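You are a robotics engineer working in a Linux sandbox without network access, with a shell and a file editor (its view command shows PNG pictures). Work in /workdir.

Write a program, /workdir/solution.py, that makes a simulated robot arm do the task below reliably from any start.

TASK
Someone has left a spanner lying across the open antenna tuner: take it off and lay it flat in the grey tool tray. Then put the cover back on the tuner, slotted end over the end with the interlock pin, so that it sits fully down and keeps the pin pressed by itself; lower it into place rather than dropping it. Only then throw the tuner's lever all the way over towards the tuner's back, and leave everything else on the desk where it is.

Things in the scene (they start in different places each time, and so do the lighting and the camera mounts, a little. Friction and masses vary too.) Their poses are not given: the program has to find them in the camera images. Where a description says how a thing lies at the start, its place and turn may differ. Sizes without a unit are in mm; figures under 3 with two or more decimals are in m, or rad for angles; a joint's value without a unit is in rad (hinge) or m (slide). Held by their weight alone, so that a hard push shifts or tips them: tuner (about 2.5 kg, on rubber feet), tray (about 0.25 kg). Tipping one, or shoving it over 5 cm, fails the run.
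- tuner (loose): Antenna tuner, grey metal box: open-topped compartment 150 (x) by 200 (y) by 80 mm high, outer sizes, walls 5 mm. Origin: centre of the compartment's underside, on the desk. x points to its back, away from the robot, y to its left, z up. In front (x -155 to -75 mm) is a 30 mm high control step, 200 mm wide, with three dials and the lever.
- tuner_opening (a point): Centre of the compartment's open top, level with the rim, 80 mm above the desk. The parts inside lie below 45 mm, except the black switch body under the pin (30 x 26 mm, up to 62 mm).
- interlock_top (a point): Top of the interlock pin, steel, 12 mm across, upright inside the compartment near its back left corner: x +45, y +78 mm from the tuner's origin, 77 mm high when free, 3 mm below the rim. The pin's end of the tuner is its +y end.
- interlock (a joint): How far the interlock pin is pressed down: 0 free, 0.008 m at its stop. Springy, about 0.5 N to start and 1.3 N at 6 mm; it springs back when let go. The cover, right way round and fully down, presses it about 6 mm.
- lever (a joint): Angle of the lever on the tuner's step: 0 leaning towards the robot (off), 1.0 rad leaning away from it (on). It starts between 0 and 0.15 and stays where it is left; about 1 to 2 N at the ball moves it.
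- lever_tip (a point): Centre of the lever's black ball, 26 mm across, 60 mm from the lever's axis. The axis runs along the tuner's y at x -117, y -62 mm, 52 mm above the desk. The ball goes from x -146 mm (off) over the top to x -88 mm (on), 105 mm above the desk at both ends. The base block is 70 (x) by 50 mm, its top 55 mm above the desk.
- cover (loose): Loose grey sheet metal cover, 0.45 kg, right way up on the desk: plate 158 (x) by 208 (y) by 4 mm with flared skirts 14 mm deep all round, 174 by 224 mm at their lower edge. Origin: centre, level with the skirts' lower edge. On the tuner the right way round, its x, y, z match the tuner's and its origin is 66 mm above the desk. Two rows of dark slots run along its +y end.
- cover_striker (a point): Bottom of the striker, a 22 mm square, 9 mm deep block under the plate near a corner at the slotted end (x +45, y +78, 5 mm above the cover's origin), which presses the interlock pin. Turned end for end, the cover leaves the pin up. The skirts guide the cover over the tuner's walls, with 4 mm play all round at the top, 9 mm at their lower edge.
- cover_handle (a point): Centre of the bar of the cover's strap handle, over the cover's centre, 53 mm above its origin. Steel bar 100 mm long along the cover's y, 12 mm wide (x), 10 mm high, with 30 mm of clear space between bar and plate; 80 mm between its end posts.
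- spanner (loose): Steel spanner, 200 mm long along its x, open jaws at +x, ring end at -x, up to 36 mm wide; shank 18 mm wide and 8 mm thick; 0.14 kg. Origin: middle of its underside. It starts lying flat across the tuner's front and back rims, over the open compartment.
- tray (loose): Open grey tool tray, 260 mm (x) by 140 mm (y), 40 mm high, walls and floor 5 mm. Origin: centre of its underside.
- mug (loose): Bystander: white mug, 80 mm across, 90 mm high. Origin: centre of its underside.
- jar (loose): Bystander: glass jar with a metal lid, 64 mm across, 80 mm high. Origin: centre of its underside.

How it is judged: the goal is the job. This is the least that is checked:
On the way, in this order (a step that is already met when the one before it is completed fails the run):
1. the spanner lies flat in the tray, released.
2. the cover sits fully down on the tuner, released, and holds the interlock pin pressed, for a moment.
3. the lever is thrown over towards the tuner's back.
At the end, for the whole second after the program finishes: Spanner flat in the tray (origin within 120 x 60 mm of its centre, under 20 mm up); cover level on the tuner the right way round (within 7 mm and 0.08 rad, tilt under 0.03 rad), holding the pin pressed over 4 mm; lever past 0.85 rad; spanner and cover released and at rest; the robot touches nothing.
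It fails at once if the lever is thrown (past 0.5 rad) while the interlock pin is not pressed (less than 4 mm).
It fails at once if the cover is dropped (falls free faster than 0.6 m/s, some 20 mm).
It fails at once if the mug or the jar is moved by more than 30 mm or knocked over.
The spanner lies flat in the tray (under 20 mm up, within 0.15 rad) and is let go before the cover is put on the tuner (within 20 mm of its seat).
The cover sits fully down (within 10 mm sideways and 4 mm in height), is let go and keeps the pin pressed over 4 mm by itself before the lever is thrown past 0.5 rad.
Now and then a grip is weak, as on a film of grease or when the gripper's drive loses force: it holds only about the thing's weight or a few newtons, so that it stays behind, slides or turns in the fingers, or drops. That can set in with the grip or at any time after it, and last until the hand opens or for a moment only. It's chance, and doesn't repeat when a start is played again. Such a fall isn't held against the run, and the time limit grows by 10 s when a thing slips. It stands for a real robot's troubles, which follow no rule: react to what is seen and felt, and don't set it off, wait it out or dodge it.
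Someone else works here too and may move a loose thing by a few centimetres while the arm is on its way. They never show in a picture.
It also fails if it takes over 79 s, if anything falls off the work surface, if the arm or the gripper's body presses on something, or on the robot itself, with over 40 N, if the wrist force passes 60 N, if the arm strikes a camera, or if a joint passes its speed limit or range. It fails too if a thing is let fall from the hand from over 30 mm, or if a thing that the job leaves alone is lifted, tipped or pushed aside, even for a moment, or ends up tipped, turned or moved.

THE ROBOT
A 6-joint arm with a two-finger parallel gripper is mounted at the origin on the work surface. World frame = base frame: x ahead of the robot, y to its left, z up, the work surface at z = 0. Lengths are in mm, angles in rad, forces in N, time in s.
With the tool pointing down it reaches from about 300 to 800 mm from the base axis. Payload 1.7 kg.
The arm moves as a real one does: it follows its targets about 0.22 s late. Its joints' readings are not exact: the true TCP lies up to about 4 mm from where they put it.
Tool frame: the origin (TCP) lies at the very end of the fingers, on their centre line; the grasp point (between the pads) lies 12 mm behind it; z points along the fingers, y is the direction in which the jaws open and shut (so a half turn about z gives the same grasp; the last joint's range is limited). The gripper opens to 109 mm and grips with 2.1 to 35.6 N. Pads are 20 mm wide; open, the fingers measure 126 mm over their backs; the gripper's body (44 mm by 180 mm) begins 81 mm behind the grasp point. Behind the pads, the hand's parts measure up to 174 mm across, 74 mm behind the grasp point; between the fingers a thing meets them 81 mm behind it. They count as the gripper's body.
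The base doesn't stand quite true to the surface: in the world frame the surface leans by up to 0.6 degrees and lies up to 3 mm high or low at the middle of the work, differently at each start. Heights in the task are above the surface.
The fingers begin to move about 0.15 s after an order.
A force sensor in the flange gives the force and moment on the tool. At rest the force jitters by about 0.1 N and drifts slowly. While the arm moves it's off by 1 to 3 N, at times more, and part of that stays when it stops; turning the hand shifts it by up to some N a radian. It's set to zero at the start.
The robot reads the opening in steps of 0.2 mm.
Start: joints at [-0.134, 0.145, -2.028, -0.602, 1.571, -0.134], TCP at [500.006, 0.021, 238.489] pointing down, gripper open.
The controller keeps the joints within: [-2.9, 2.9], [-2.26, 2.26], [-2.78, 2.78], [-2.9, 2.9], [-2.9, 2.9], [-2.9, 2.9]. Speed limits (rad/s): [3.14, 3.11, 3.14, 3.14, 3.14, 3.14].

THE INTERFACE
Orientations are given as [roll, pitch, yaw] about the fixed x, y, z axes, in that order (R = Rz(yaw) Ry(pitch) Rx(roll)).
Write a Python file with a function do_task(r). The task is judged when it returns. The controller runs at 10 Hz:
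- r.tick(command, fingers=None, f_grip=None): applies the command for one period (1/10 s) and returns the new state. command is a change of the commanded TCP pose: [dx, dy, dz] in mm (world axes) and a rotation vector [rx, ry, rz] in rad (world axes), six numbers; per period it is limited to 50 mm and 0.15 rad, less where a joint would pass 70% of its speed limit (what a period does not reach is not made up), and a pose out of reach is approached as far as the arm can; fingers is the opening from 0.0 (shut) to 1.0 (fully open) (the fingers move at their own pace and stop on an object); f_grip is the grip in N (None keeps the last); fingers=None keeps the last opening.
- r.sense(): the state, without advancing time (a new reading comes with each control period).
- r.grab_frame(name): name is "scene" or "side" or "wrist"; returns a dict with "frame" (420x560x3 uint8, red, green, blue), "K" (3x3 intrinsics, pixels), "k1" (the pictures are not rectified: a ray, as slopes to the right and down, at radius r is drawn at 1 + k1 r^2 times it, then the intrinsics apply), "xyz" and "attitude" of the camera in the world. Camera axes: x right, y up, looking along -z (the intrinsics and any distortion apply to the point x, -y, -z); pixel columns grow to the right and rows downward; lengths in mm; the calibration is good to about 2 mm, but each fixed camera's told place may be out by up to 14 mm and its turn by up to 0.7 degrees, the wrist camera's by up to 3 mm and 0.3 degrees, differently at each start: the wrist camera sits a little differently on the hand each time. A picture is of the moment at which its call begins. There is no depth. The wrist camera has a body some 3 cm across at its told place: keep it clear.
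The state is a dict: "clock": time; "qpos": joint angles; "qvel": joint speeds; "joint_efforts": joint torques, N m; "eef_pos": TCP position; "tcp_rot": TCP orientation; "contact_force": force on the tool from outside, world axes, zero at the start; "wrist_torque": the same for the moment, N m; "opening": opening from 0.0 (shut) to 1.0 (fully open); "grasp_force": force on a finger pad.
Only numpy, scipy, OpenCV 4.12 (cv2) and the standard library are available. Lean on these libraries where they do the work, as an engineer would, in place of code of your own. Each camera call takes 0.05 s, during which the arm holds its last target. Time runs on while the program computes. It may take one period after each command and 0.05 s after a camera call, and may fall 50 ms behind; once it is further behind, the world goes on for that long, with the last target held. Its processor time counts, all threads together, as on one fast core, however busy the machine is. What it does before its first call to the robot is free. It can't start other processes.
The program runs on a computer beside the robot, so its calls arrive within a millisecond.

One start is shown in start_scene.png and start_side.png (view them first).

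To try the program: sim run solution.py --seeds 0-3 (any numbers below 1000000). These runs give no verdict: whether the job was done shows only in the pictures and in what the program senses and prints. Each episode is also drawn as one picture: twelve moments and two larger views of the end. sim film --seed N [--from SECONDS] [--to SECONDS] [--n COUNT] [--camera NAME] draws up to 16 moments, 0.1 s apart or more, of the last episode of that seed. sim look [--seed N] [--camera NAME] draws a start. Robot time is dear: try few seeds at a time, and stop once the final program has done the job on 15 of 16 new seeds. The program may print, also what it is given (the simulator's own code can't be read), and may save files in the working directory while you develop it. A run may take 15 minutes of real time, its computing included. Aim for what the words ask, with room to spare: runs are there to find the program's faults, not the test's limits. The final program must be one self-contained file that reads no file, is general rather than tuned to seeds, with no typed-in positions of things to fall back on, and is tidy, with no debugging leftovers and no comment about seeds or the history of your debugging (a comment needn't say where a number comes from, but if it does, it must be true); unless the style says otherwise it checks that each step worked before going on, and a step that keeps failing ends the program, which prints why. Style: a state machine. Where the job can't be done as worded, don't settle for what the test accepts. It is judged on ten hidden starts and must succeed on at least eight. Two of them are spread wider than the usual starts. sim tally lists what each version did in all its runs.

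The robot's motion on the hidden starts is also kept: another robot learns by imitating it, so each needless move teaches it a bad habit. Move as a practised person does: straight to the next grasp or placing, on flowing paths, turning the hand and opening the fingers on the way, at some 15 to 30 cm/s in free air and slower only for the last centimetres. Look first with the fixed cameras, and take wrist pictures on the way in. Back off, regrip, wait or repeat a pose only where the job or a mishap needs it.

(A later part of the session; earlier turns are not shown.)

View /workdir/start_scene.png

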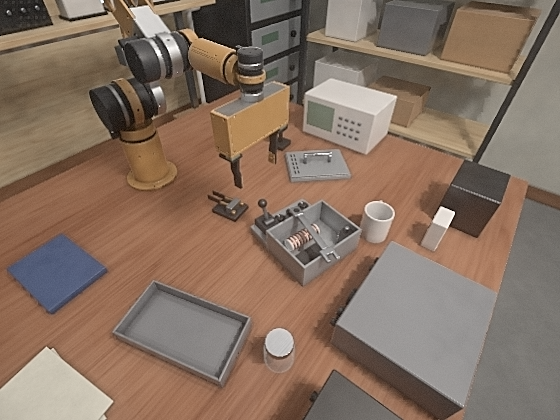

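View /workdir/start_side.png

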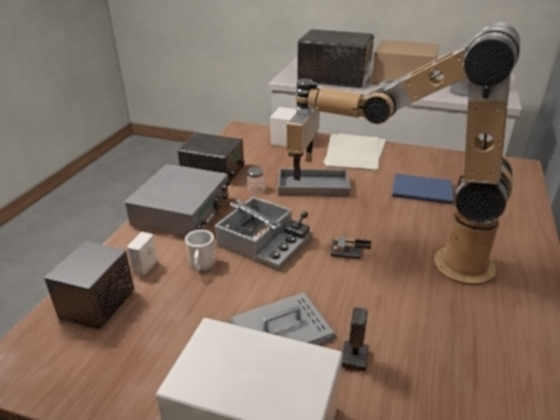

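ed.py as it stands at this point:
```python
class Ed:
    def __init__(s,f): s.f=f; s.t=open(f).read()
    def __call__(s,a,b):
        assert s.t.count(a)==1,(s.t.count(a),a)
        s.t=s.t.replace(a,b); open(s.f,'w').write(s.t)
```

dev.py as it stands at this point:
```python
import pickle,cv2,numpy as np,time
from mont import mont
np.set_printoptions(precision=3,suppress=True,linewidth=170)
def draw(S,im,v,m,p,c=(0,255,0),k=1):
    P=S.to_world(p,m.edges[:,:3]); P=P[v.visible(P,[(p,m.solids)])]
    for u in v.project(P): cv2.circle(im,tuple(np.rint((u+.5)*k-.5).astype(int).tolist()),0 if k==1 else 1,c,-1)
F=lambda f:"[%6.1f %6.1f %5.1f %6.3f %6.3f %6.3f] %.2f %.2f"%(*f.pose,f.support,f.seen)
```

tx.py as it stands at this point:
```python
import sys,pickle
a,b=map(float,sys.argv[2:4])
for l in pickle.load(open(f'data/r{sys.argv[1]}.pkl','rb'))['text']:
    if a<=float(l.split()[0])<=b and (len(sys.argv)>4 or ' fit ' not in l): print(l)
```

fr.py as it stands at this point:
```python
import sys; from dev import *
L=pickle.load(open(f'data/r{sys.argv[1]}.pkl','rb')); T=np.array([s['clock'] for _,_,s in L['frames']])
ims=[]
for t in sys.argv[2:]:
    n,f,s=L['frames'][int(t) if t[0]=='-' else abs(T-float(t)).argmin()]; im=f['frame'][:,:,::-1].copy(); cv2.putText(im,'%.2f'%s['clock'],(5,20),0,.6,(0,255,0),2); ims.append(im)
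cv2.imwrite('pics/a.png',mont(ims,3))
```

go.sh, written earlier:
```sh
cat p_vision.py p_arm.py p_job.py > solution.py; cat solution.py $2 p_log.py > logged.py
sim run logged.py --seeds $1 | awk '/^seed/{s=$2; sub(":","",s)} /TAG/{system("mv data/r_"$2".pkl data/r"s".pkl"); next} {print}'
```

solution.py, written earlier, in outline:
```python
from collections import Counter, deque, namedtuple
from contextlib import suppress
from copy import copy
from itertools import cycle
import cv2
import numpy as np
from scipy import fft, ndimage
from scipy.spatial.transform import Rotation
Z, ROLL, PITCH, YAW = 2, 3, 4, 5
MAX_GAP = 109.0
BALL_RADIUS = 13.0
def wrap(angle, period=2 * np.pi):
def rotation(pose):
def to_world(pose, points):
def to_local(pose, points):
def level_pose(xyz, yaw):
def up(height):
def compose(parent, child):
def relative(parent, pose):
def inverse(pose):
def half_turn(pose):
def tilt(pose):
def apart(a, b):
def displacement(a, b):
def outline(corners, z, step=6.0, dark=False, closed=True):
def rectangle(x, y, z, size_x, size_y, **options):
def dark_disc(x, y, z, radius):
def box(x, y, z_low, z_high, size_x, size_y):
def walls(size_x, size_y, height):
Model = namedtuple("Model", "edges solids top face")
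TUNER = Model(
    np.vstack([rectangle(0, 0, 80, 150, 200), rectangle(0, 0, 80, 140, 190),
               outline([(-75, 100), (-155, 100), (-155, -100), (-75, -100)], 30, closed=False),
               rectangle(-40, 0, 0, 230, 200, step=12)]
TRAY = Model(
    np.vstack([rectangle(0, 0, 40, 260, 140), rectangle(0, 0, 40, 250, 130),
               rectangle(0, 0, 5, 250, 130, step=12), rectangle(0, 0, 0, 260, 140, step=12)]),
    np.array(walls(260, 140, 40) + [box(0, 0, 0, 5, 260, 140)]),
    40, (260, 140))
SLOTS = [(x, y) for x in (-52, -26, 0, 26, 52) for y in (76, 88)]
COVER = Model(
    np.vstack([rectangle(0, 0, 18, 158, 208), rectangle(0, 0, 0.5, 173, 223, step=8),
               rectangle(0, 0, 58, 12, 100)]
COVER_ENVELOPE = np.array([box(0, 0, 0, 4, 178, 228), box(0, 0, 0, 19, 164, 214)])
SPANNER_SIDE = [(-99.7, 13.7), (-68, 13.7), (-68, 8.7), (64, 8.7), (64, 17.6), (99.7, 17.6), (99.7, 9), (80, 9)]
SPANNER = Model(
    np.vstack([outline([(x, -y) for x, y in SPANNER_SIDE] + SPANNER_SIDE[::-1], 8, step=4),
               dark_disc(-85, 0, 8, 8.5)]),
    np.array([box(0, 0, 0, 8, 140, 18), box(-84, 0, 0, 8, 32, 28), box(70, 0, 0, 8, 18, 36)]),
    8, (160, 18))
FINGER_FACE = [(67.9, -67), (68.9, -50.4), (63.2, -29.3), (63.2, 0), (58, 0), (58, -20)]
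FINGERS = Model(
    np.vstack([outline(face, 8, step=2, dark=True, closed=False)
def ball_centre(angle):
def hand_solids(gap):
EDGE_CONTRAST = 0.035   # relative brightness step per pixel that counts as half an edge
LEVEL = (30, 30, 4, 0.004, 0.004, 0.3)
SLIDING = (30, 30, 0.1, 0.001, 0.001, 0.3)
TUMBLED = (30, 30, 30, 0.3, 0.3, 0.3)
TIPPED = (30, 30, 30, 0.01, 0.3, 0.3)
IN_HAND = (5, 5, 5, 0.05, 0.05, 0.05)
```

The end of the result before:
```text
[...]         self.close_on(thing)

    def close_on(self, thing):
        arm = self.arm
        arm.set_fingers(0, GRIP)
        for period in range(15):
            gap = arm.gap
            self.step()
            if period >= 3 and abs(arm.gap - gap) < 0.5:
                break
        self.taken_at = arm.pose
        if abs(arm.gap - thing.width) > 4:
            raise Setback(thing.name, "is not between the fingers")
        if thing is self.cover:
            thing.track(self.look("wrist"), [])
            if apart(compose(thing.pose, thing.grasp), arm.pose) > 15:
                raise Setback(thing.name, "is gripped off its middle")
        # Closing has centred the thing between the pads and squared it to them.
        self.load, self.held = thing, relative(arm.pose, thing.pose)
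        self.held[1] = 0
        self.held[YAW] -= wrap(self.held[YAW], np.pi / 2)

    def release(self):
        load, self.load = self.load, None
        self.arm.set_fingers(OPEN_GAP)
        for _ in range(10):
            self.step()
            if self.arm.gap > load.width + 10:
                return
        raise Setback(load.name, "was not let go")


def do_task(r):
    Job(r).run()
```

```bash
cd /workdir; python3 - <<'E'
from ed import Ed
R=Ed('p_vision.py')
a=R.t.index("def survey"); b=R.t.index("def slot_evidence")
R(R.t[a:b],'''def survey(views, model, yaws, taken=()):
    """Find a thing on the desk anywhere in the arm's reach, away from the poses already taken.

    The pose comes from the first view that shows it well; the others vote, with slack for their calibration.
    """
    poses = turned(level_pose((480, 0, 0), 0), yaws)
    matches = [match_scores(view, model, poses, (320, 600), 5.0) for view in views]
    votes = [ndimage.maximum_filter(scores, (1, 11, 11)) for scores, _ in matches]
    shifts = matches[0][1]
    places = shifts + poses[0][:2]
    excluded = abs(np.linalg.norm(places, axis=2) - 560) > 290
    for other in taken:
        excluded |= np.linalg.norm(places - other[:2], axis=2) < 140

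    found = []
    for view, (scores, _), own_votes in zip(views, matches, votes):
        scores += 0.7 * (sum(votes) - own_votes)
        scores[:, excluded] = -np.inf
        fits = [(score, refine([view], model, pose)) for score, pose in best_matches(scores, shifts, poses, 4)]
        found.append(max(fits, key=lambda pair: pair[0] + merit(pair[1]))[1])
        if merit(found[-1]) > MIN_SUPPORT:
            break
    return max(found, key=merit)


''')
R=Ed('p_job.py')
R("if close.support > MIN_SUPPORT and","if close.support > 0.4 and")
R('''        spanner = locate(wrist, SPANNER, across, (36, 84), 0.8, SLIDING)
        if merit(spanner) < MIN_SUPPORT:
            spanner = locate(fixed[0], SPANNER, across, (36, 66), 0.8, SLIDING)
''','''        for view in (wrist, fixed[0]):
            spanner = max((locate(view, SPANNER, guess, (36, 72), 0.7, SLIDING)
                           for guess in (across, half_turn(across))), key=merit)
            if merit(spanner) > MIN_SUPPORT:
                break
''')
R('''self.corrections = {"scene": np.zeros(6), "side": np.zeros(6)}''','''self.corrections = {}   # of the fixed cameras' told poses''')
R('''        else:
            view.correct(self.corrections[camera])''','''        elif camera in self.corrections:
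            view.correct(self.corrections[camera])''')
R("compose(correction, self.corrections[name])","compose(correction, self.corrections.get(name, np.zeros(6)))")
R('''        self.arm.set_fingers(OPEN_GAP)
        self.pick(self.cover''','''        if not self.corrections:
            self.align_fixed_cameras([self.look("scene"), self.look("side")])
        self.arm.set_fingers(OPEN_GAP)
        self.pick(self.cover''')
R('''                self.release()
        self.rise_to(LOOK_HEIGHT)
''','''                self.release()
        self.load = None
        self.rise_to(LOOK_HEIGHT)
''')
R("                arm.set_fingers(0, GRIP)\n\n","                arm.set_fingers(0, GRIP / 3)\n\n")
R("A step failed, and the named thing has to be looked for again.","A step failed. The name says what it failed on, and selects the state that recovers.")
R('''With feel, the hand creeps from that far before the goal to a little beyond it.
''','''With feel, the hand creeps from that far before the goal to a little beyond it. A touch is
        a resistance of force near the goal, or of early_force before that. With blend, the call
        returns that many seconds early, so that the next stroke can flow from this one.
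''')
E
cat p_vision.py p_arm.py p_job.py > solution.py
cat > t7.py <<'E'
from dev import *
from solution import *
for i in range(24):
    d=pickle.load(open(f'data/s{i}.pkl','rb'))
    class R:
        sense=lambda s:d['state']; grab_frame=lambda s,n:d[n]
    j=Job(R()); t=time.process_time(); j.survey_desk(); t=time.process_time()-t
    fx=[j.look('scene'),j.look('side')]; a=compose(j.tuner.pose,up(80))
    sp=max((locate(fx[0],SPANNER,g,(36,72),.7,SLIDING) for g in(a,half_turn(a))),key=merit)
    tr=survey(fx[::-1],TRAY,np.arange(0,np.pi,.08),[j.tuner.pose]); co=survey(fx[::-1],COVER,np.arange(0,2*np.pi,.08),[j.tuner.pose,j.tray.pose])
    no=survey(fx,COVER,np.arange(0,2*np.pi,.08),[j.tuner.pose,j.tray.pose,j.cover.pose]); nt=survey(fx,TRAY,np.arange(0,np.pi,.08),[j.tuner.pose,j.tray.pose])
    print(i,'%.2f'%t,j.tray.pose[:2].round(),j.cover.pose[[0,1,5]].round(1),'sp(scene) %.0f %.2f | side: tray %.0f %.2f cover %.0f %.2f | false %.2f %.2f'%(apart(sp.pose,j.spanner.pose),merit(sp),apart(tr.pose,j.tray.pose),merit(tr),apart(co.pose,j.cover.pose),merit(co),merit(no),merit(nt)))
E
OMP_NUM_THREADS=1 python3 t7.py; bash go.sh 100-105
```

```text
0 0.65 [537. 266.] [ 515.3 -297.    -2.1] sp(scene) 0 0.87 | side: tray 15 0.65 cover 0 0.84 | false 0.43 0.33
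1 0.64 [ 564. -298.] [421.8 403.5  -1.6] sp(scene) 1 0.84 | side: tray 11 0.63 cover 0 0.69 | false 0.46 0.44
2 0.65 [544. 346.] [ 396.6 -362.    -1.6] sp(scene) 2 0.85 | side: tray 11 0.70 cover 0 0.73 | false 0.34 0.34
3 0.66 [557. 282.] [ 435.  -338.5   -0.6] sp(scene) 1 0.68 | side: tray 25 0.72 cover 0 0.85 | false 0.36 0.29
4 0.63 [ 466. -294.] [412.1 414.1   0.2] sp(scene) 1 0.73 | side: tray 7 0.82 cover 0 0.55 | false 0.40 0.47
5 0.64 [546. 351.] [ 470.5 -233.4   -0.6] sp(scene) 2 0.80 | side: tray 10 0.58 cover 0 0.77 | false 0.41 0.38
6 0.64 [591. 376.] [ 441.3 -333.1   -0.5] sp(scene) 0 0.82 | side: tray 7 0.70 cover 0 0.86 | false 0.40 0.39
7 0.64 [ 573. -326.] [437.2 400.2  -2. ] sp(scene) 1 0.66 | side: tray 3 0.72 cover 0 0.56 | false 0.43 0.31
8 0.63 [ 602. -393.] [533.7 274.6  -3.1] sp(scene) 2 0.87 | side: tray 15 0.71 cover 5 0.53 | false 0.51 0.47
9 0.63 [378. 416.] [ 490.4 -313.9   -2.8] sp(scene) 1 0.81 | side: tray 0 0.88 cover 0 0.82 | false 0.47 0.30
10 0.62 [ 478. -319.] [473.4 326.8   1.6] sp(scene) 1 0.91 | side: tray 21 0.59 cover 23 0.53 | false 0.38 0.42
11 0.62 [ 398. -290.] [476.  412.4   0.1] sp(scene) 1 0.86 | side: tray 13 0.82 cover 0 0.64 | false 0.37 0.44
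12 0.63 [ 569. -372.] [426.7 350.8   1.9] sp(scene) 1 0.79 | side: tray 13 0.79 cover 3 0.59 | false 0.35 0.43
13 0.63 [ 387. -348.] [402.9 360.3   0.7] sp(scene) 1 0.86 | side: tray 9 0.60 cover 0 0.71 | false 0.35 0.39
14 0.68 [ 468. -358.] [527.  285.3   1.6] sp(scene) 0 0.68 | side: tray 8 0.67 cover 12 0.71 | false 0.35 0.35
15 0.65 [ 435. -361.] [567.5 368.4  -2.7] sp(scene) 1 0.81 | side: tray 5 0.70 cover 21 0.53 | false 0.40 0.32
16 0.66 [ 401. -357.] [497.  339.1  -0.4] sp(scene) 2 0.80 | side: tray 11 0.78 cover 3 0.61 | false 0.38 0.59
17 0.66 [ 552. -373.] [511.2 219.3  -1.5] sp(scene) 1 0.82 | side: tray 16 0.56 cover 6 0.58 | false 0.41 0.41
18 0.66 [ 503. -288.] [538.8 376.    1.4] sp(scene) 1 0.83 | side: tray 6 0.72 cover 0 0.64 | false 0.32 0.35
19 0.66 [ 383. -334.] [489.6 262.2   0.1] sp(scene) 0 0.79 | side: tray 3 0.81 cover 7 0.64 | false 0.34 0.37
20 0.66 [554. 321.] [ 453.4 -298.9    3.1] sp(scene) 1 0.80 | side: tray 9 0.70 cover 0 0.83 | false 0.40 0.45
21 0.66 [ 357. -250.] [402.6 431.3  -1.4] sp(scene) 2 0.70 | side: tray 1 0.77 cover 0 0.64 | false 0.45 0.52
22 0.65 [ 452. -346.] [452.6 291.2   2.4] sp(scene) 2 0.83 | side: tray 6 0.60 cover 9 0.57 | false 0.37 0.34
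23 0.67 [ 421. -297.] [461.2 334.6   2.5] sp(scene) 0 0.75 | side: tray 15 0.79 cover 20 0.55 | false 0.35 0.45
seed 100: ran (26.25 s, 0.75 s of it while the program computed)
  peaks (forces smoothed over 0.04 s; joint_speed as a share of its limit): {'wrist_N': 24.44, 'joint_speed': 0.3}
  printed:
     6.77 SETBACK [ 443.4  296.2  56.2  0.000 -0.002  0.041] gap 17.3
    place_spanner: the tray does not lie as expected
    11.00 touch True [1.9 0.4 4.6]
    11.30 in_tray True [   0.6    0.6   5.0 -0.000 -0.000 -0.008]
    20.20 touch True [ 0.8 -0.1  2.3]
    23.90 touch True [-3.7  0.6 -0.1]
    24.80 cover [  -2.4    1.9   3.5  0.004  0.015  0.001] [1]
    Done: spanner in the tray, cover seated, lever thrown.
seed 101: ran (23.06 s, 0.66 s of it while the program computed)
  peaks (forces smoothed over 0.04 s; joint_speed as a share of its limit): {'wrist_N': 21.96, 'joint_speed': 0.37}
  printed:
     7.46 touch True [ 1.4 -1.  -2.5]
     7.76 in_tray True [  -0.1   -6.3   5.0 -0.000 -0.000 -0.006]
    17.01 touch True [ 2.2 -0.5  0.9]
    20.71 touch True [0.2 0.1 0.1]
    21.61 cover [   1.7    1.7   1.4  0.003 -0.006  0.000] [1]
    Done: spanner in the tray, cover seated, lever thrown.
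seed 102: ran (29.27 s, 0.72 s of it while the program computed)
  peaks (forces smoothed over 0.04 s; joint_speed as a share of its limit): {'wrist_N': 15.29, 'joint_speed': 0.51}; upsets: ['tray was moved 26 mm at 4.5 s']
  printed:
     6.17 SETBACK [ 491.8 -361.2  58.1 -0.001 -0.002  0.409] gap 17.5
    place_spanner: the tray does not lie as expected
    10.88 touch True [ 1.5 -1.3 -1.1]
    11.18 in_tray True [   0.7   -1.3   5.0 -0.000  0.000 -0.001]
    16.68 SETBACK [ 560.6  276.7  79.5 -0.003  0.000 -0.418] gap 0.5
    place_cover: the cover slipped out of the fingers
    23.32 touch True [ 2.3 -0.5  1.3]
    26.93 touch True [-0.5  0.1  0.2]
    27.82 cover [   1.6    0.5   1.6  0.010  0.006  0.001] [0, 1]
    Done: spanner in the tray, cover seated, lever thrown.
seed 103: ran (23.79 s, 0.64 s of it while the program computed)
  peaks (forces smoothed over 0.04 s; joint_speed as a share of its limit): {'wrist_N': 14.73, 'joint_speed': 0.51}; upsets: ['tray was moved 18 mm at 2.3 s']
  printed:
     6.94 touch True [ 1.4 -1.  -1.3]
     7.24 in_tray True [  -0.9   -2.7   5.0  0.000  0.001  3.137]
    17.84 touch True [ 2.3 -0.6 -0.2]
    21.44 touch True [-0.6 -0.2  0.3]
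    22.34 cover [   1.1   -0.4   1.1  0.009 -0.002  0.008] [1]
    Done: spanner in the tray, cover seated, lever thrown.
seed 104: ran (25.8 s, 0.7 s of it while the program computed)
  peaks (forces smoothed over 0.04 s; joint_speed as a share of its limit): {'wrist_N': 14.45, 'joint_speed': 0.48}
  printed:
     7.21 touch True [ 1.6  0.4 -1.1]
     7.51 in_tray True [   1.7    7.1   5.0 -0.000 -0.000 -0.007]
    12.98 SETBACK [ 511.3 -286.9  64.4  0.003 -0.000  0.327] gap 0.7
    place_cover: the cover slipped out of the fingers
    19.75 touch True [ 1.7 -0.3  0.3]
    23.45 touch True [ 0.8 -0.4  0.4]
    24.35 cover [   1.6   -1.1  -0.4 -0.013 -0.005 -0.001] [0, 1]
    Done: spanner in the tray, cover seated, lever thrown.
seed 105: ran (23.42 s, 0.62 s of it while the program computed)
  peaks (forces smoothed over 0.04 s; joint_speed as a share of its limit): {'wrist_N': 22.62, 'joint_speed': 0.26}; upsets: ['tray was moved 29 mm at 4.7 s']
  printed:
     7.22 touch True [ 1.2 -0.6 -0.6]
     7.53 in_tray True [   0.4    0.1   5.0  0.000 -0.000 -0.005]
    17.38 touch True [ 2.  -0.4  0.4]
    21.07 touch True [ 0.1 -0.1  0.2]
    21.98 cover [  -0.1    0.3   1.5 -0.023  0.003 -0.001] [1]
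    Done: spanner in the tray, cover seated, lever thrown.
seed 100 drawn, picture: /workdir/pics/film_71_100.png
seed 101 drawn, picture: /workdir/pics/film_71_101.png
seed 102 drawn, picture: /workdir/pics/film_71_102.png
seed 103 drawn, picture: /workdir/pics/film_71_103.png
seed 104 drawn, picture: /workdir/pics/film_71_104.png
seed 105 drawn, picture: /workdir/pics/film_71_105.png
6 run
```

```bash
cd /workdir; python3 tx.py 100 4.3 10 all | grep tray; python3 tx.py 102 4.4 9.5 all | grep tray; python3 tx.py 100 0 2 all | grep -E "tuner| f ";python3 tx.py 100 2 30 | grep -E "tuner|seated|step|afar|cover"; python3 fr.py 100 1.7 5.3 5.7; cp pics/a.png pics/b.png;  python3 fr.py 102 5.2 5.6 6.1; python3 -c "
import cv2,numpy as np; cv2.imwrite('pics/a.png',np.vstack([cv2.imread('pics/b.png'),cv2.imread('pics/a.png')]))"
```

View /workdir/pics/a.png

```text
 4.37       fit 1 tray [ 442.0  291.8   0.6  0.000  0.000  0.037] 0.00 0.00
 4.37 track tray [ 442.0  291.8   0.6  0.000  0.000  0.037] 2
 4.72       fit 1 tray [ 439.1  294.5  -0.0  0.000 -0.000  0.031] 0.39 0.15
 4.72 track tray [ 442.0  291.8   0.6  0.000  0.000  0.037] 2
 5.07       fit 1 tray [ 439.6  290.6  -1.5 -0.001  0.000  0.036] 0.44 0.27
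 5.07 track tray [ 442.0  291.8   0.6  0.000  0.000  0.037] 2
 5.42       fit 1 tray [ 440.4  290.6  -0.5 -0.001  0.001  0.040] 0.55 0.44
 5.42       fit 1 tray [ 440.2  295.8  -0.6 -0.000  0.002  0.040] 0.49 0.45
 5.42       fit 1 tray [ 453.3  290.6   7.5  0.001 -0.001  0.025] 0.27 0.45
 5.42 track tray [ 440.4  290.6  -0.5 -0.001  0.001  0.040] 0
 5.87       fit 1 tray [ 441.1  292.7   5.7  0.001 -0.000  0.040] 0.40 0.49
 5.87       fit 1 tray [ 442.2  296.4  -2.2 -0.000  0.000  0.041] 0.50 0.51
 5.87       fit 1 tray [ 434.0  296.1  -2.0 -0.000  0.001  0.040] 0.46 0.49
 5.87 track tray [ 442.2  296.4  -2.2 -0.000  0.000  0.041] 0
 6.02       fit 1 tray [ 443.3  295.8  -3.1 -0.000 -0.001  0.039] 0.49 0.52
 6.02       fit 1 tray [ 443.3  295.8  -3.1 -0.000 -0.001  0.039] 0.49 0.52
 6.02       fit 1 tray [ 455.3  296.3  -2.8 -0.000 -0.000  0.038] 0.41 0.47
 6.02 track tray [ 442.2  296.4  -2.2 -0.000  0.000  0.041] 1
 6.17       fit 1 tray [ 444.0  295.4  -3.0  0.000 -0.001  0.042] 0.46 0.50
 6.17       fit 1 tray [ 444.0  295.4  -3.0  0.000 -0.001  0.042] 0.46 0.50
 6.17       fit 1 tray [ 455.0  293.7  -0.4 -0.000  0.002  0.064] 0.30 0.43
 6.17 track tray [ 442.2  296.4  -2.2 -0.000  0.000  0.041] 2
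 6.32       fit 1 tray [ 444.1  295.1  -2.8 -0.000 -0.002  0.042] 0.38 0.45
 6.32       fit 1 tray [ 444.1  295.1  -2.8 -0.000 -0.002  0.042] 0.38 0.45
 6.32       fit 1 tray [ 472.1  296.2  -2.6 -0.000 -0.002  0.042] 0.37 0.39
 6.32 track tray [ 442.2  296.4  -2.2 -0.000  0.000  0.041] 3
 6.47       fit 1 tray [ 444.6  294.9  -1.8 -0.000 -0.002  0.042] 0.40 0.42
 6.47       fit 1 tray [ 475.2  296.3  -2.1 -0.000 -0.001  0.045] 0.32 0.38
 6.47       fit 1 tray [ 463.2  295.8  -2.0 -0.000 -0.001  0.045] 0.32 0.38
 6.47 track tray [ 442.2  296.4  -2.2 -0.000  0.000  0.041] 4
 6.62       fit 1 tray [ 444.6  294.8  -1.8 -0.000 -0.000  0.044] 0.35 0.44
 6.62       fit 1 tray [ 478.2  296.2  -1.8 -0.000 -0.001  0.044] 0.32 0.37
 6.62       fit 1 tray [ 466.2  295.7  -1.7 -0.000 -0.001  0.044] 0.32 0.37
 6.62 track tray [ 442.2  296.4  -2.2 -0.000  0.000  0.041] 5
 6.77       fit 1 tray [ 444.5  294.7  -1.8 -0.000 -0.001  0.044] 0.35 0.43
 6.77       fit 1 tray [ 478.2  296.2  -1.2 -0.000 -0.002  0.043] 0.34 0.37
 6.77       fit 1 tray [ 466.2  295.6  -1.5 -0.000 -0.001  0.044] 0.35 0.37
 6.77 track tray [ 442.2  296.4  -2.2 -0.000  0.000  0.041] 6
 8.32       fit 1 tray [ 440.6  292.0   1.7 -0.000  0.001  0.045] 0.87 0.82
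 8.32       fit 1 tray [ 440.8  292.0   1.8  0.000 -0.001  3.187] 0.86 0.82
 8.32       fit 1 tray [ 484.6  296.1  -0.3 -0.001 -0.000  0.039] 0.63 0.82
 8.32       fit 1 tray [ 440.8  292.0   1.8 -0.001  0.001  0.046] 0.87 0.82
 8.85       fit 1 tray [ 443.7  295.4  -0.9 -0.000 -0.000  0.039] 0.66 0.60
 8.85       fit 1 tray [ 443.7  295.4  -1.0 -0.000 -0.000  0.039] 0.66 0.60
 8.85       fit 1 tray [ 458.9  295.9  -0.6 -0.000  0.000  0.037] 0.51 0.65
 8.85 track tray [ 443.7  295.4  -0.9 -0.000 -0.000  0.039] 0
 9.20       fit 1 tray [ 444.0  295.6  -2.5  0.000 -0.000  0.037] 0.64 0.60
 9.20       fit 1 tray [ 444.0  295.6  -2.5  0.000 -0.000  0.037] 0.64 0.60
 9.20       fit 1 tray [ 458.6  293.9  -2.7 -0.000  0.000  0.006] 0.32 0.62
 9.20 track tray [ 444.0  295.6  -2.5  0.000 -0.000  0.037] 0
 9.65       fit 1 tray [ 443.7  295.5  -3.3  0.000  0.000  0.035] 0.64 0.56
 9.65       fit 1 tray [ 443.7  295.5  -3.3  0.000  0.000  0.035] 0.64 0.56
 9.65       fit 1 tray [ 435.1  295.2  -3.3  0.000  0.001  0.036] 0.56 0.55
 9.65 track tray [ 443.7  295.5  -3.3  0.000  0.000  0.035] 0
 4.47       fit 1 tray [ 484.9 -363.1  -3.5 -0.000  0.001  0.411] 0.80 0.34
 4.47 track tray [ 490.4 -361.4  -1.0  0.000  0.000  0.408] 2
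 4.82       fit 1 tray [ 488.8 -358.7  -0.5 -0.000 -0.000  0.413] 0.12 0.31
 4.82 track tray [ 490.4 -361.4  -1.0  0.000  0.000  0.408] 2
 5.17       fit 1 tray [ 488.3 -360.5   1.5 -0.000 -0.000  0.415] 0.10 0.40
 5.17       fit 1 tray [ 513.3 -329.9  -3.7 -0.000 -0.000  0.412] 0.38 0.55
 5.17       fit 1 tray [ 483.9 -342.8  -3.9 -0.001 -0.000  0.413] 0.46 0.45
 5.17 track tray [ 490.4 -361.4  -1.0  0.000  0.000  0.408] 3
 5.42       fit 1 tray [ 488.3 -358.8  -6.0 -0.000 -0.000  0.412] 0.06 0.53
 5.42       fit 1 tray [ 481.0 -343.3  -4.0 -0.000 -0.000  0.412] 0.46 0.49
 5.42       fit 1 tray [ 492.1 -338.4  -4.0 -0.000 -0.000  0.411] 0.43 0.52
 5.42 track tray [ 490.4 -361.4  -1.0  0.000  0.000  0.408] 4
 5.57       fit 1 tray [ 490.4 -361.5   0.8 -0.000 -0.000  0.421] 0.04 0.48
 5.57       fit 1 tray [ 493.4 -337.6  -3.9 -0.000 -0.000  0.411] 0.42 0.45
 5.57       fit 1 tray [ 482.2 -342.5  -4.0 -0.000 -0.000  0.410] 0.39 0.50
 5.57 track tray [ 490.4 -361.4  -1.0  0.000  0.000  0.408] 5
 5.72       fit 1 tray [ 489.3 -362.2   0.8 -0.000 -0.000  0.411] 0.06 0.44
 5.72       fit 1 tray [ 505.7 -332.1  -3.6  0.000 -0.000  0.412] 0.40 0.37
 5.72       fit 1 tray [ 526.6 -322.9  -3.9  0.000 -0.000  0.410] 0.42 0.37
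 5.72 track tray [ 490.4 -361.4  -1.0  0.000  0.000  0.408] 6
 5.87       fit 1 tray [ 491.1 -362.1  -0.6 -0.000  0.000  0.423] 0.06 0.43
 5.87       fit 1 tray [ 514.3 -328.1  -4.0  0.000 -0.000  0.412] 0.36 0.36
 5.87       fit 1 tray [ 457.1 -353.2  -3.9  0.000  0.000  0.413] 0.44 0.44
 5.87 track tray [ 490.4 -361.4  -1.0  0.000  0.000  0.408] 7
 6.02       fit 1 tray [ 490.0 -361.8  -1.1 -0.000  0.000  0.411] 0.06 0.42
 6.02       fit 1 tray [ 520.4 -325.5  -3.9  0.000 -0.000  0.410] 0.38 0.35
 6.02       fit 1 tray [ 508.1 -330.9  -3.9  0.000 -0.001  0.408] 0.38 0.35
 6.02 track tray [ 490.4 -361.4  -1.0  0.000  0.000  0.408] 8
 6.17       fit 1 tray [ 490.3 -362.2  -0.5 -0.000  0.000  0.415] 0.06 0.42
 6.17       fit 1 tray [ 520.4 -325.5  -3.8  0.000 -0.001  0.411] 0.37 0.35
 6.17       fit 1 tray [ 456.9 -353.1  -3.9  0.000  0.000  0.413] 0.42 0.44
 6.17 track tray [ 490.4 -361.4  -1.0  0.000  0.000  0.408] 9
 7.72       fit 1 tray [ 465.4 -353.7  -2.5  0.001 -0.002  0.413] 0.69 0.80
 7.72       fit 1 tray [ 481.2 -347.0  -2.2  0.000 -0.001  0.414] 0.55 0.83
 7.72       fit 1 tray [ 466.4 -346.2  -0.3  0.001  0.000  0.345] 0.52 0.80
 7.72       fit 1 tray [ 467.7 -363.6  -6.6 -0.000 -0.000  0.403] 0.53 0.81
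 8.22       fit 1 tray [ 461.3 -352.1  -4.1 -0.000  0.000  0.411] 0.57 0.58
 8.22       fit 1 tray [ 457.5 -353.8  -4.0 -0.001 -0.000  0.411] 0.62 0.57
 8.22       fit 1 tray [ 477.5 -345.0  -4.0 -0.001 -0.000  0.411] 0.51 0.62
 8.22 track tray [ 461.3 -352.1  -4.1 -0.000  0.000  0.411] 0
 8.57       fit 1 tray [ 457.5 -353.3  -3.7 -0.000 -0.000  0.411] 0.67 0.58
 8.57       fit 1 tray [ 457.5 -353.3  -3.8  0.000 -0.000  0.411] 0.68 0.58
 8.57       fit 1 tray [ 466.8 -349.2  -3.7 -0.000  0.000  0.411] 0.53 0.60
 8.57 track tray [ 457.5 -353.3  -3.7 -0.000 -0.000  0.411] 0
 9.03       fit 1 tray [ 457.2 -352.9  -3.8  0.000 -0.000  0.410] 0.72 0.54
 9.03       fit 1 tray [ 457.2 -352.9  -3.9  0.000 -0.000  0.410] 0.73 0.54
 9.03       fit 1 tray [ 450.0 -356.1  -3.9  0.000 -0.000  0.411] 0.60 0.52
 9.03 track tray [ 457.2 -352.9  -3.8  0.000 -0.000  0.410] 0
 0.00       fit 1 f [ 497.9    1.0 236.4 -3.141  0.002 -0.000] 0.92 1.00
 0.00       fit 1 f [ 497.9    1.0 236.4 -3.141  0.002 -0.000] 0.92 1.00
 0.00       fit 1 f [ 497.9    1.0 236.4 -3.141  0.002 -0.000] 0.92 1.00
 0.00       fit 1 f [ 497.9    1.0 236.4 -3.141  0.002 -0.000] 0.92 1.00
 0.00       fit 1 f [ 497.9    1.0 236.3 -3.141  0.002 -0.000] 0.91 1.00
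 0.00       fit 1 f [ 497.9    1.0 236.4 -3.141  0.002 -0.000] 0.92 1.00
 0.00       fit 1 f [ 497.9    1.0 236.4 -3.141  0.002 -0.000] 0.90 1.00
 0.00       fit 1 f [ 497.9    1.0 236.4 -3.141  0.002 -0.000] 0.91 1.00
 0.00       fit 1 f [ 497.9    0.9 236.6 -3.141  0.002 -0.000] 0.83 1.00
 0.00       fit 1 tuner [ 646.0  -90.0   4.3  0.001  0.001 -0.282] 0.76 0.85
 0.00       fit 1 tuner [ 547.1 -358.1   5.7 -0.001  0.000 -0.870] 0.45 0.85
 0.00       fit 1 tuner [ 638.9 -110.0   1.6  0.000  0.001 -0.296] 0.38 0.86
 0.00       fit 1 tuner [ 680.9 -100.3  -2.1  0.001 -0.000 -0.293] 0.33 0.87
 0.00       fit 1 tuner [ 640.8  -96.1   0.6 -0.001 -0.001 -0.263] 0.77 0.55
 0.00       fit 1 tuner [ 613.8  -88.6   1.3 -0.000 -0.000 -0.257] 0.27 0.62
 0.00       fit 1 tuner [ 644.5  -88.5   0.6 -0.001 -0.001 -0.281] 0.74 0.85
 0.00       fit 1 tuner [ 644.7  -88.3   0.6 -0.001 -0.001 -0.279] 0.73 0.87
 0.00       fit 1 tuner [ 645.4  -74.7   0.6 -0.001 -0.001 -0.227] 0.52 0.88
 0.00       fit 1 tuner [ 645.3  -74.7   0.6 -0.001 -0.001 -0.227] 0.52 0.88
 1.12       fit 1 tuner [ 641.6  -96.4   0.9 -0.001 -0.001 -0.263] 0.82 0.54
 1.12       fit 1 tuner [ 641.6  -96.5   0.9 -0.001 -0.001 -0.263] 0.81 0.54
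 1.12       fit 1 tuner [ 609.5  -87.7   1.3 -0.000 -0.000 -0.259] 0.28 0.64
 1.12 track tuner [ 641.6  -96.4   0.9 -0.001 -0.001 -0.263] 0
 1.47       fit 1 tuner [ 642.3  -98.2  -0.4 -0.000  0.000 -0.262] 0.62 0.62
 1.47       fit 1 tuner [ 642.3  -98.2  -0.4  0.000  0.000 -0.262] 0.62 0.62
 1.47       fit 1 tuner [ 631.2  -96.3  -0.2  0.000  0.000 -0.182] 0.16 0.64
 1.47 track tuner [ 642.3  -98.2  -0.4 -0.000  0.000 -0.262] 0
 1.82       fit 1 tuner [ 643.3  -99.9  -2.8 -0.001  0.001 -0.265] 0.51 0.62
 1.82       fit 1 tuner [ 643.3  -99.9  -2.7 -0.001  0.001 -0.265] 0.50 0.62
 1.82       fit 1 tuner [ 631.7  -96.7  -2.5 -0.000 -0.001 -0.264] 0.40 0.59
 1.82 track tuner [ 643.3  -99.9  -2.8 -0.001  0.001 -0.265] 0
13.75 track cover [ 508.5 -362.5   2.5  0.001  0.001 -0.847] 0
14.10 track cover [ 506.4 -361.3   5.4  0.001 -0.001 -0.849] 0
14.55 track cover [ 503.4 -360.6   1.1  0.001 -0.001 -0.852] 0
14.70 track cover [ 503.5 -360.3   0.1  0.000  0.002 -0.850] 0
16.25 track cover [ 504.1 -360.6   0.8  0.000  0.005 -0.853] 0
16.95 afar [ 643.3  -99.9  -2.8 -0.001  0.001 -0.265]
17.65 afar [ 643.3  -99.9  -2.8 -0.001  0.001 -0.265]
18.35 afar [ 643.3  -99.9  -2.8 -0.001  0.001 -0.265]
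18.60 afar [ 643.3  -99.9  -2.8 -0.001  0.001 -0.265]
20.50 seated True [   0.1    0.3   2.5  0.005  0.016  0.001]
20.50 step [ 643.3  -99.9  -2.8 -0.001  0.001 -0.265]
20.85 track cover [ 643.8  -99.7  65.7  0.007  0.015 -0.264] 0
20.85 step [ 643.3  -99.9  -2.8 -0.001  0.001 -0.265]
21.20 track cover [ 643.3  -99.8  65.4  0.006  0.017 -0.264] 0
21.20 step [ 643.3  -99.9  -2.8 -0.001  0.001 -0.265]
21.65 track cover [ 643.3  -99.8  65.4  0.006  0.017 -0.264] 1
21.65 step [ 643.3  -99.9  -2.8 -0.001  0.001 -0.265]
21.80 track cover [ 643.3  -99.8  65.4  0.006  0.017 -0.264] 2
21.80 step [ 643.3  -99.9  -2.8 -0.001  0.001 -0.265]
21.95 track cover [ 641.4  -97.5  66.7  0.004  0.015 -0.264] 0
21.95 step [ 643.3  -99.9  -2.8 -0.001  0.001 -0.265]
```

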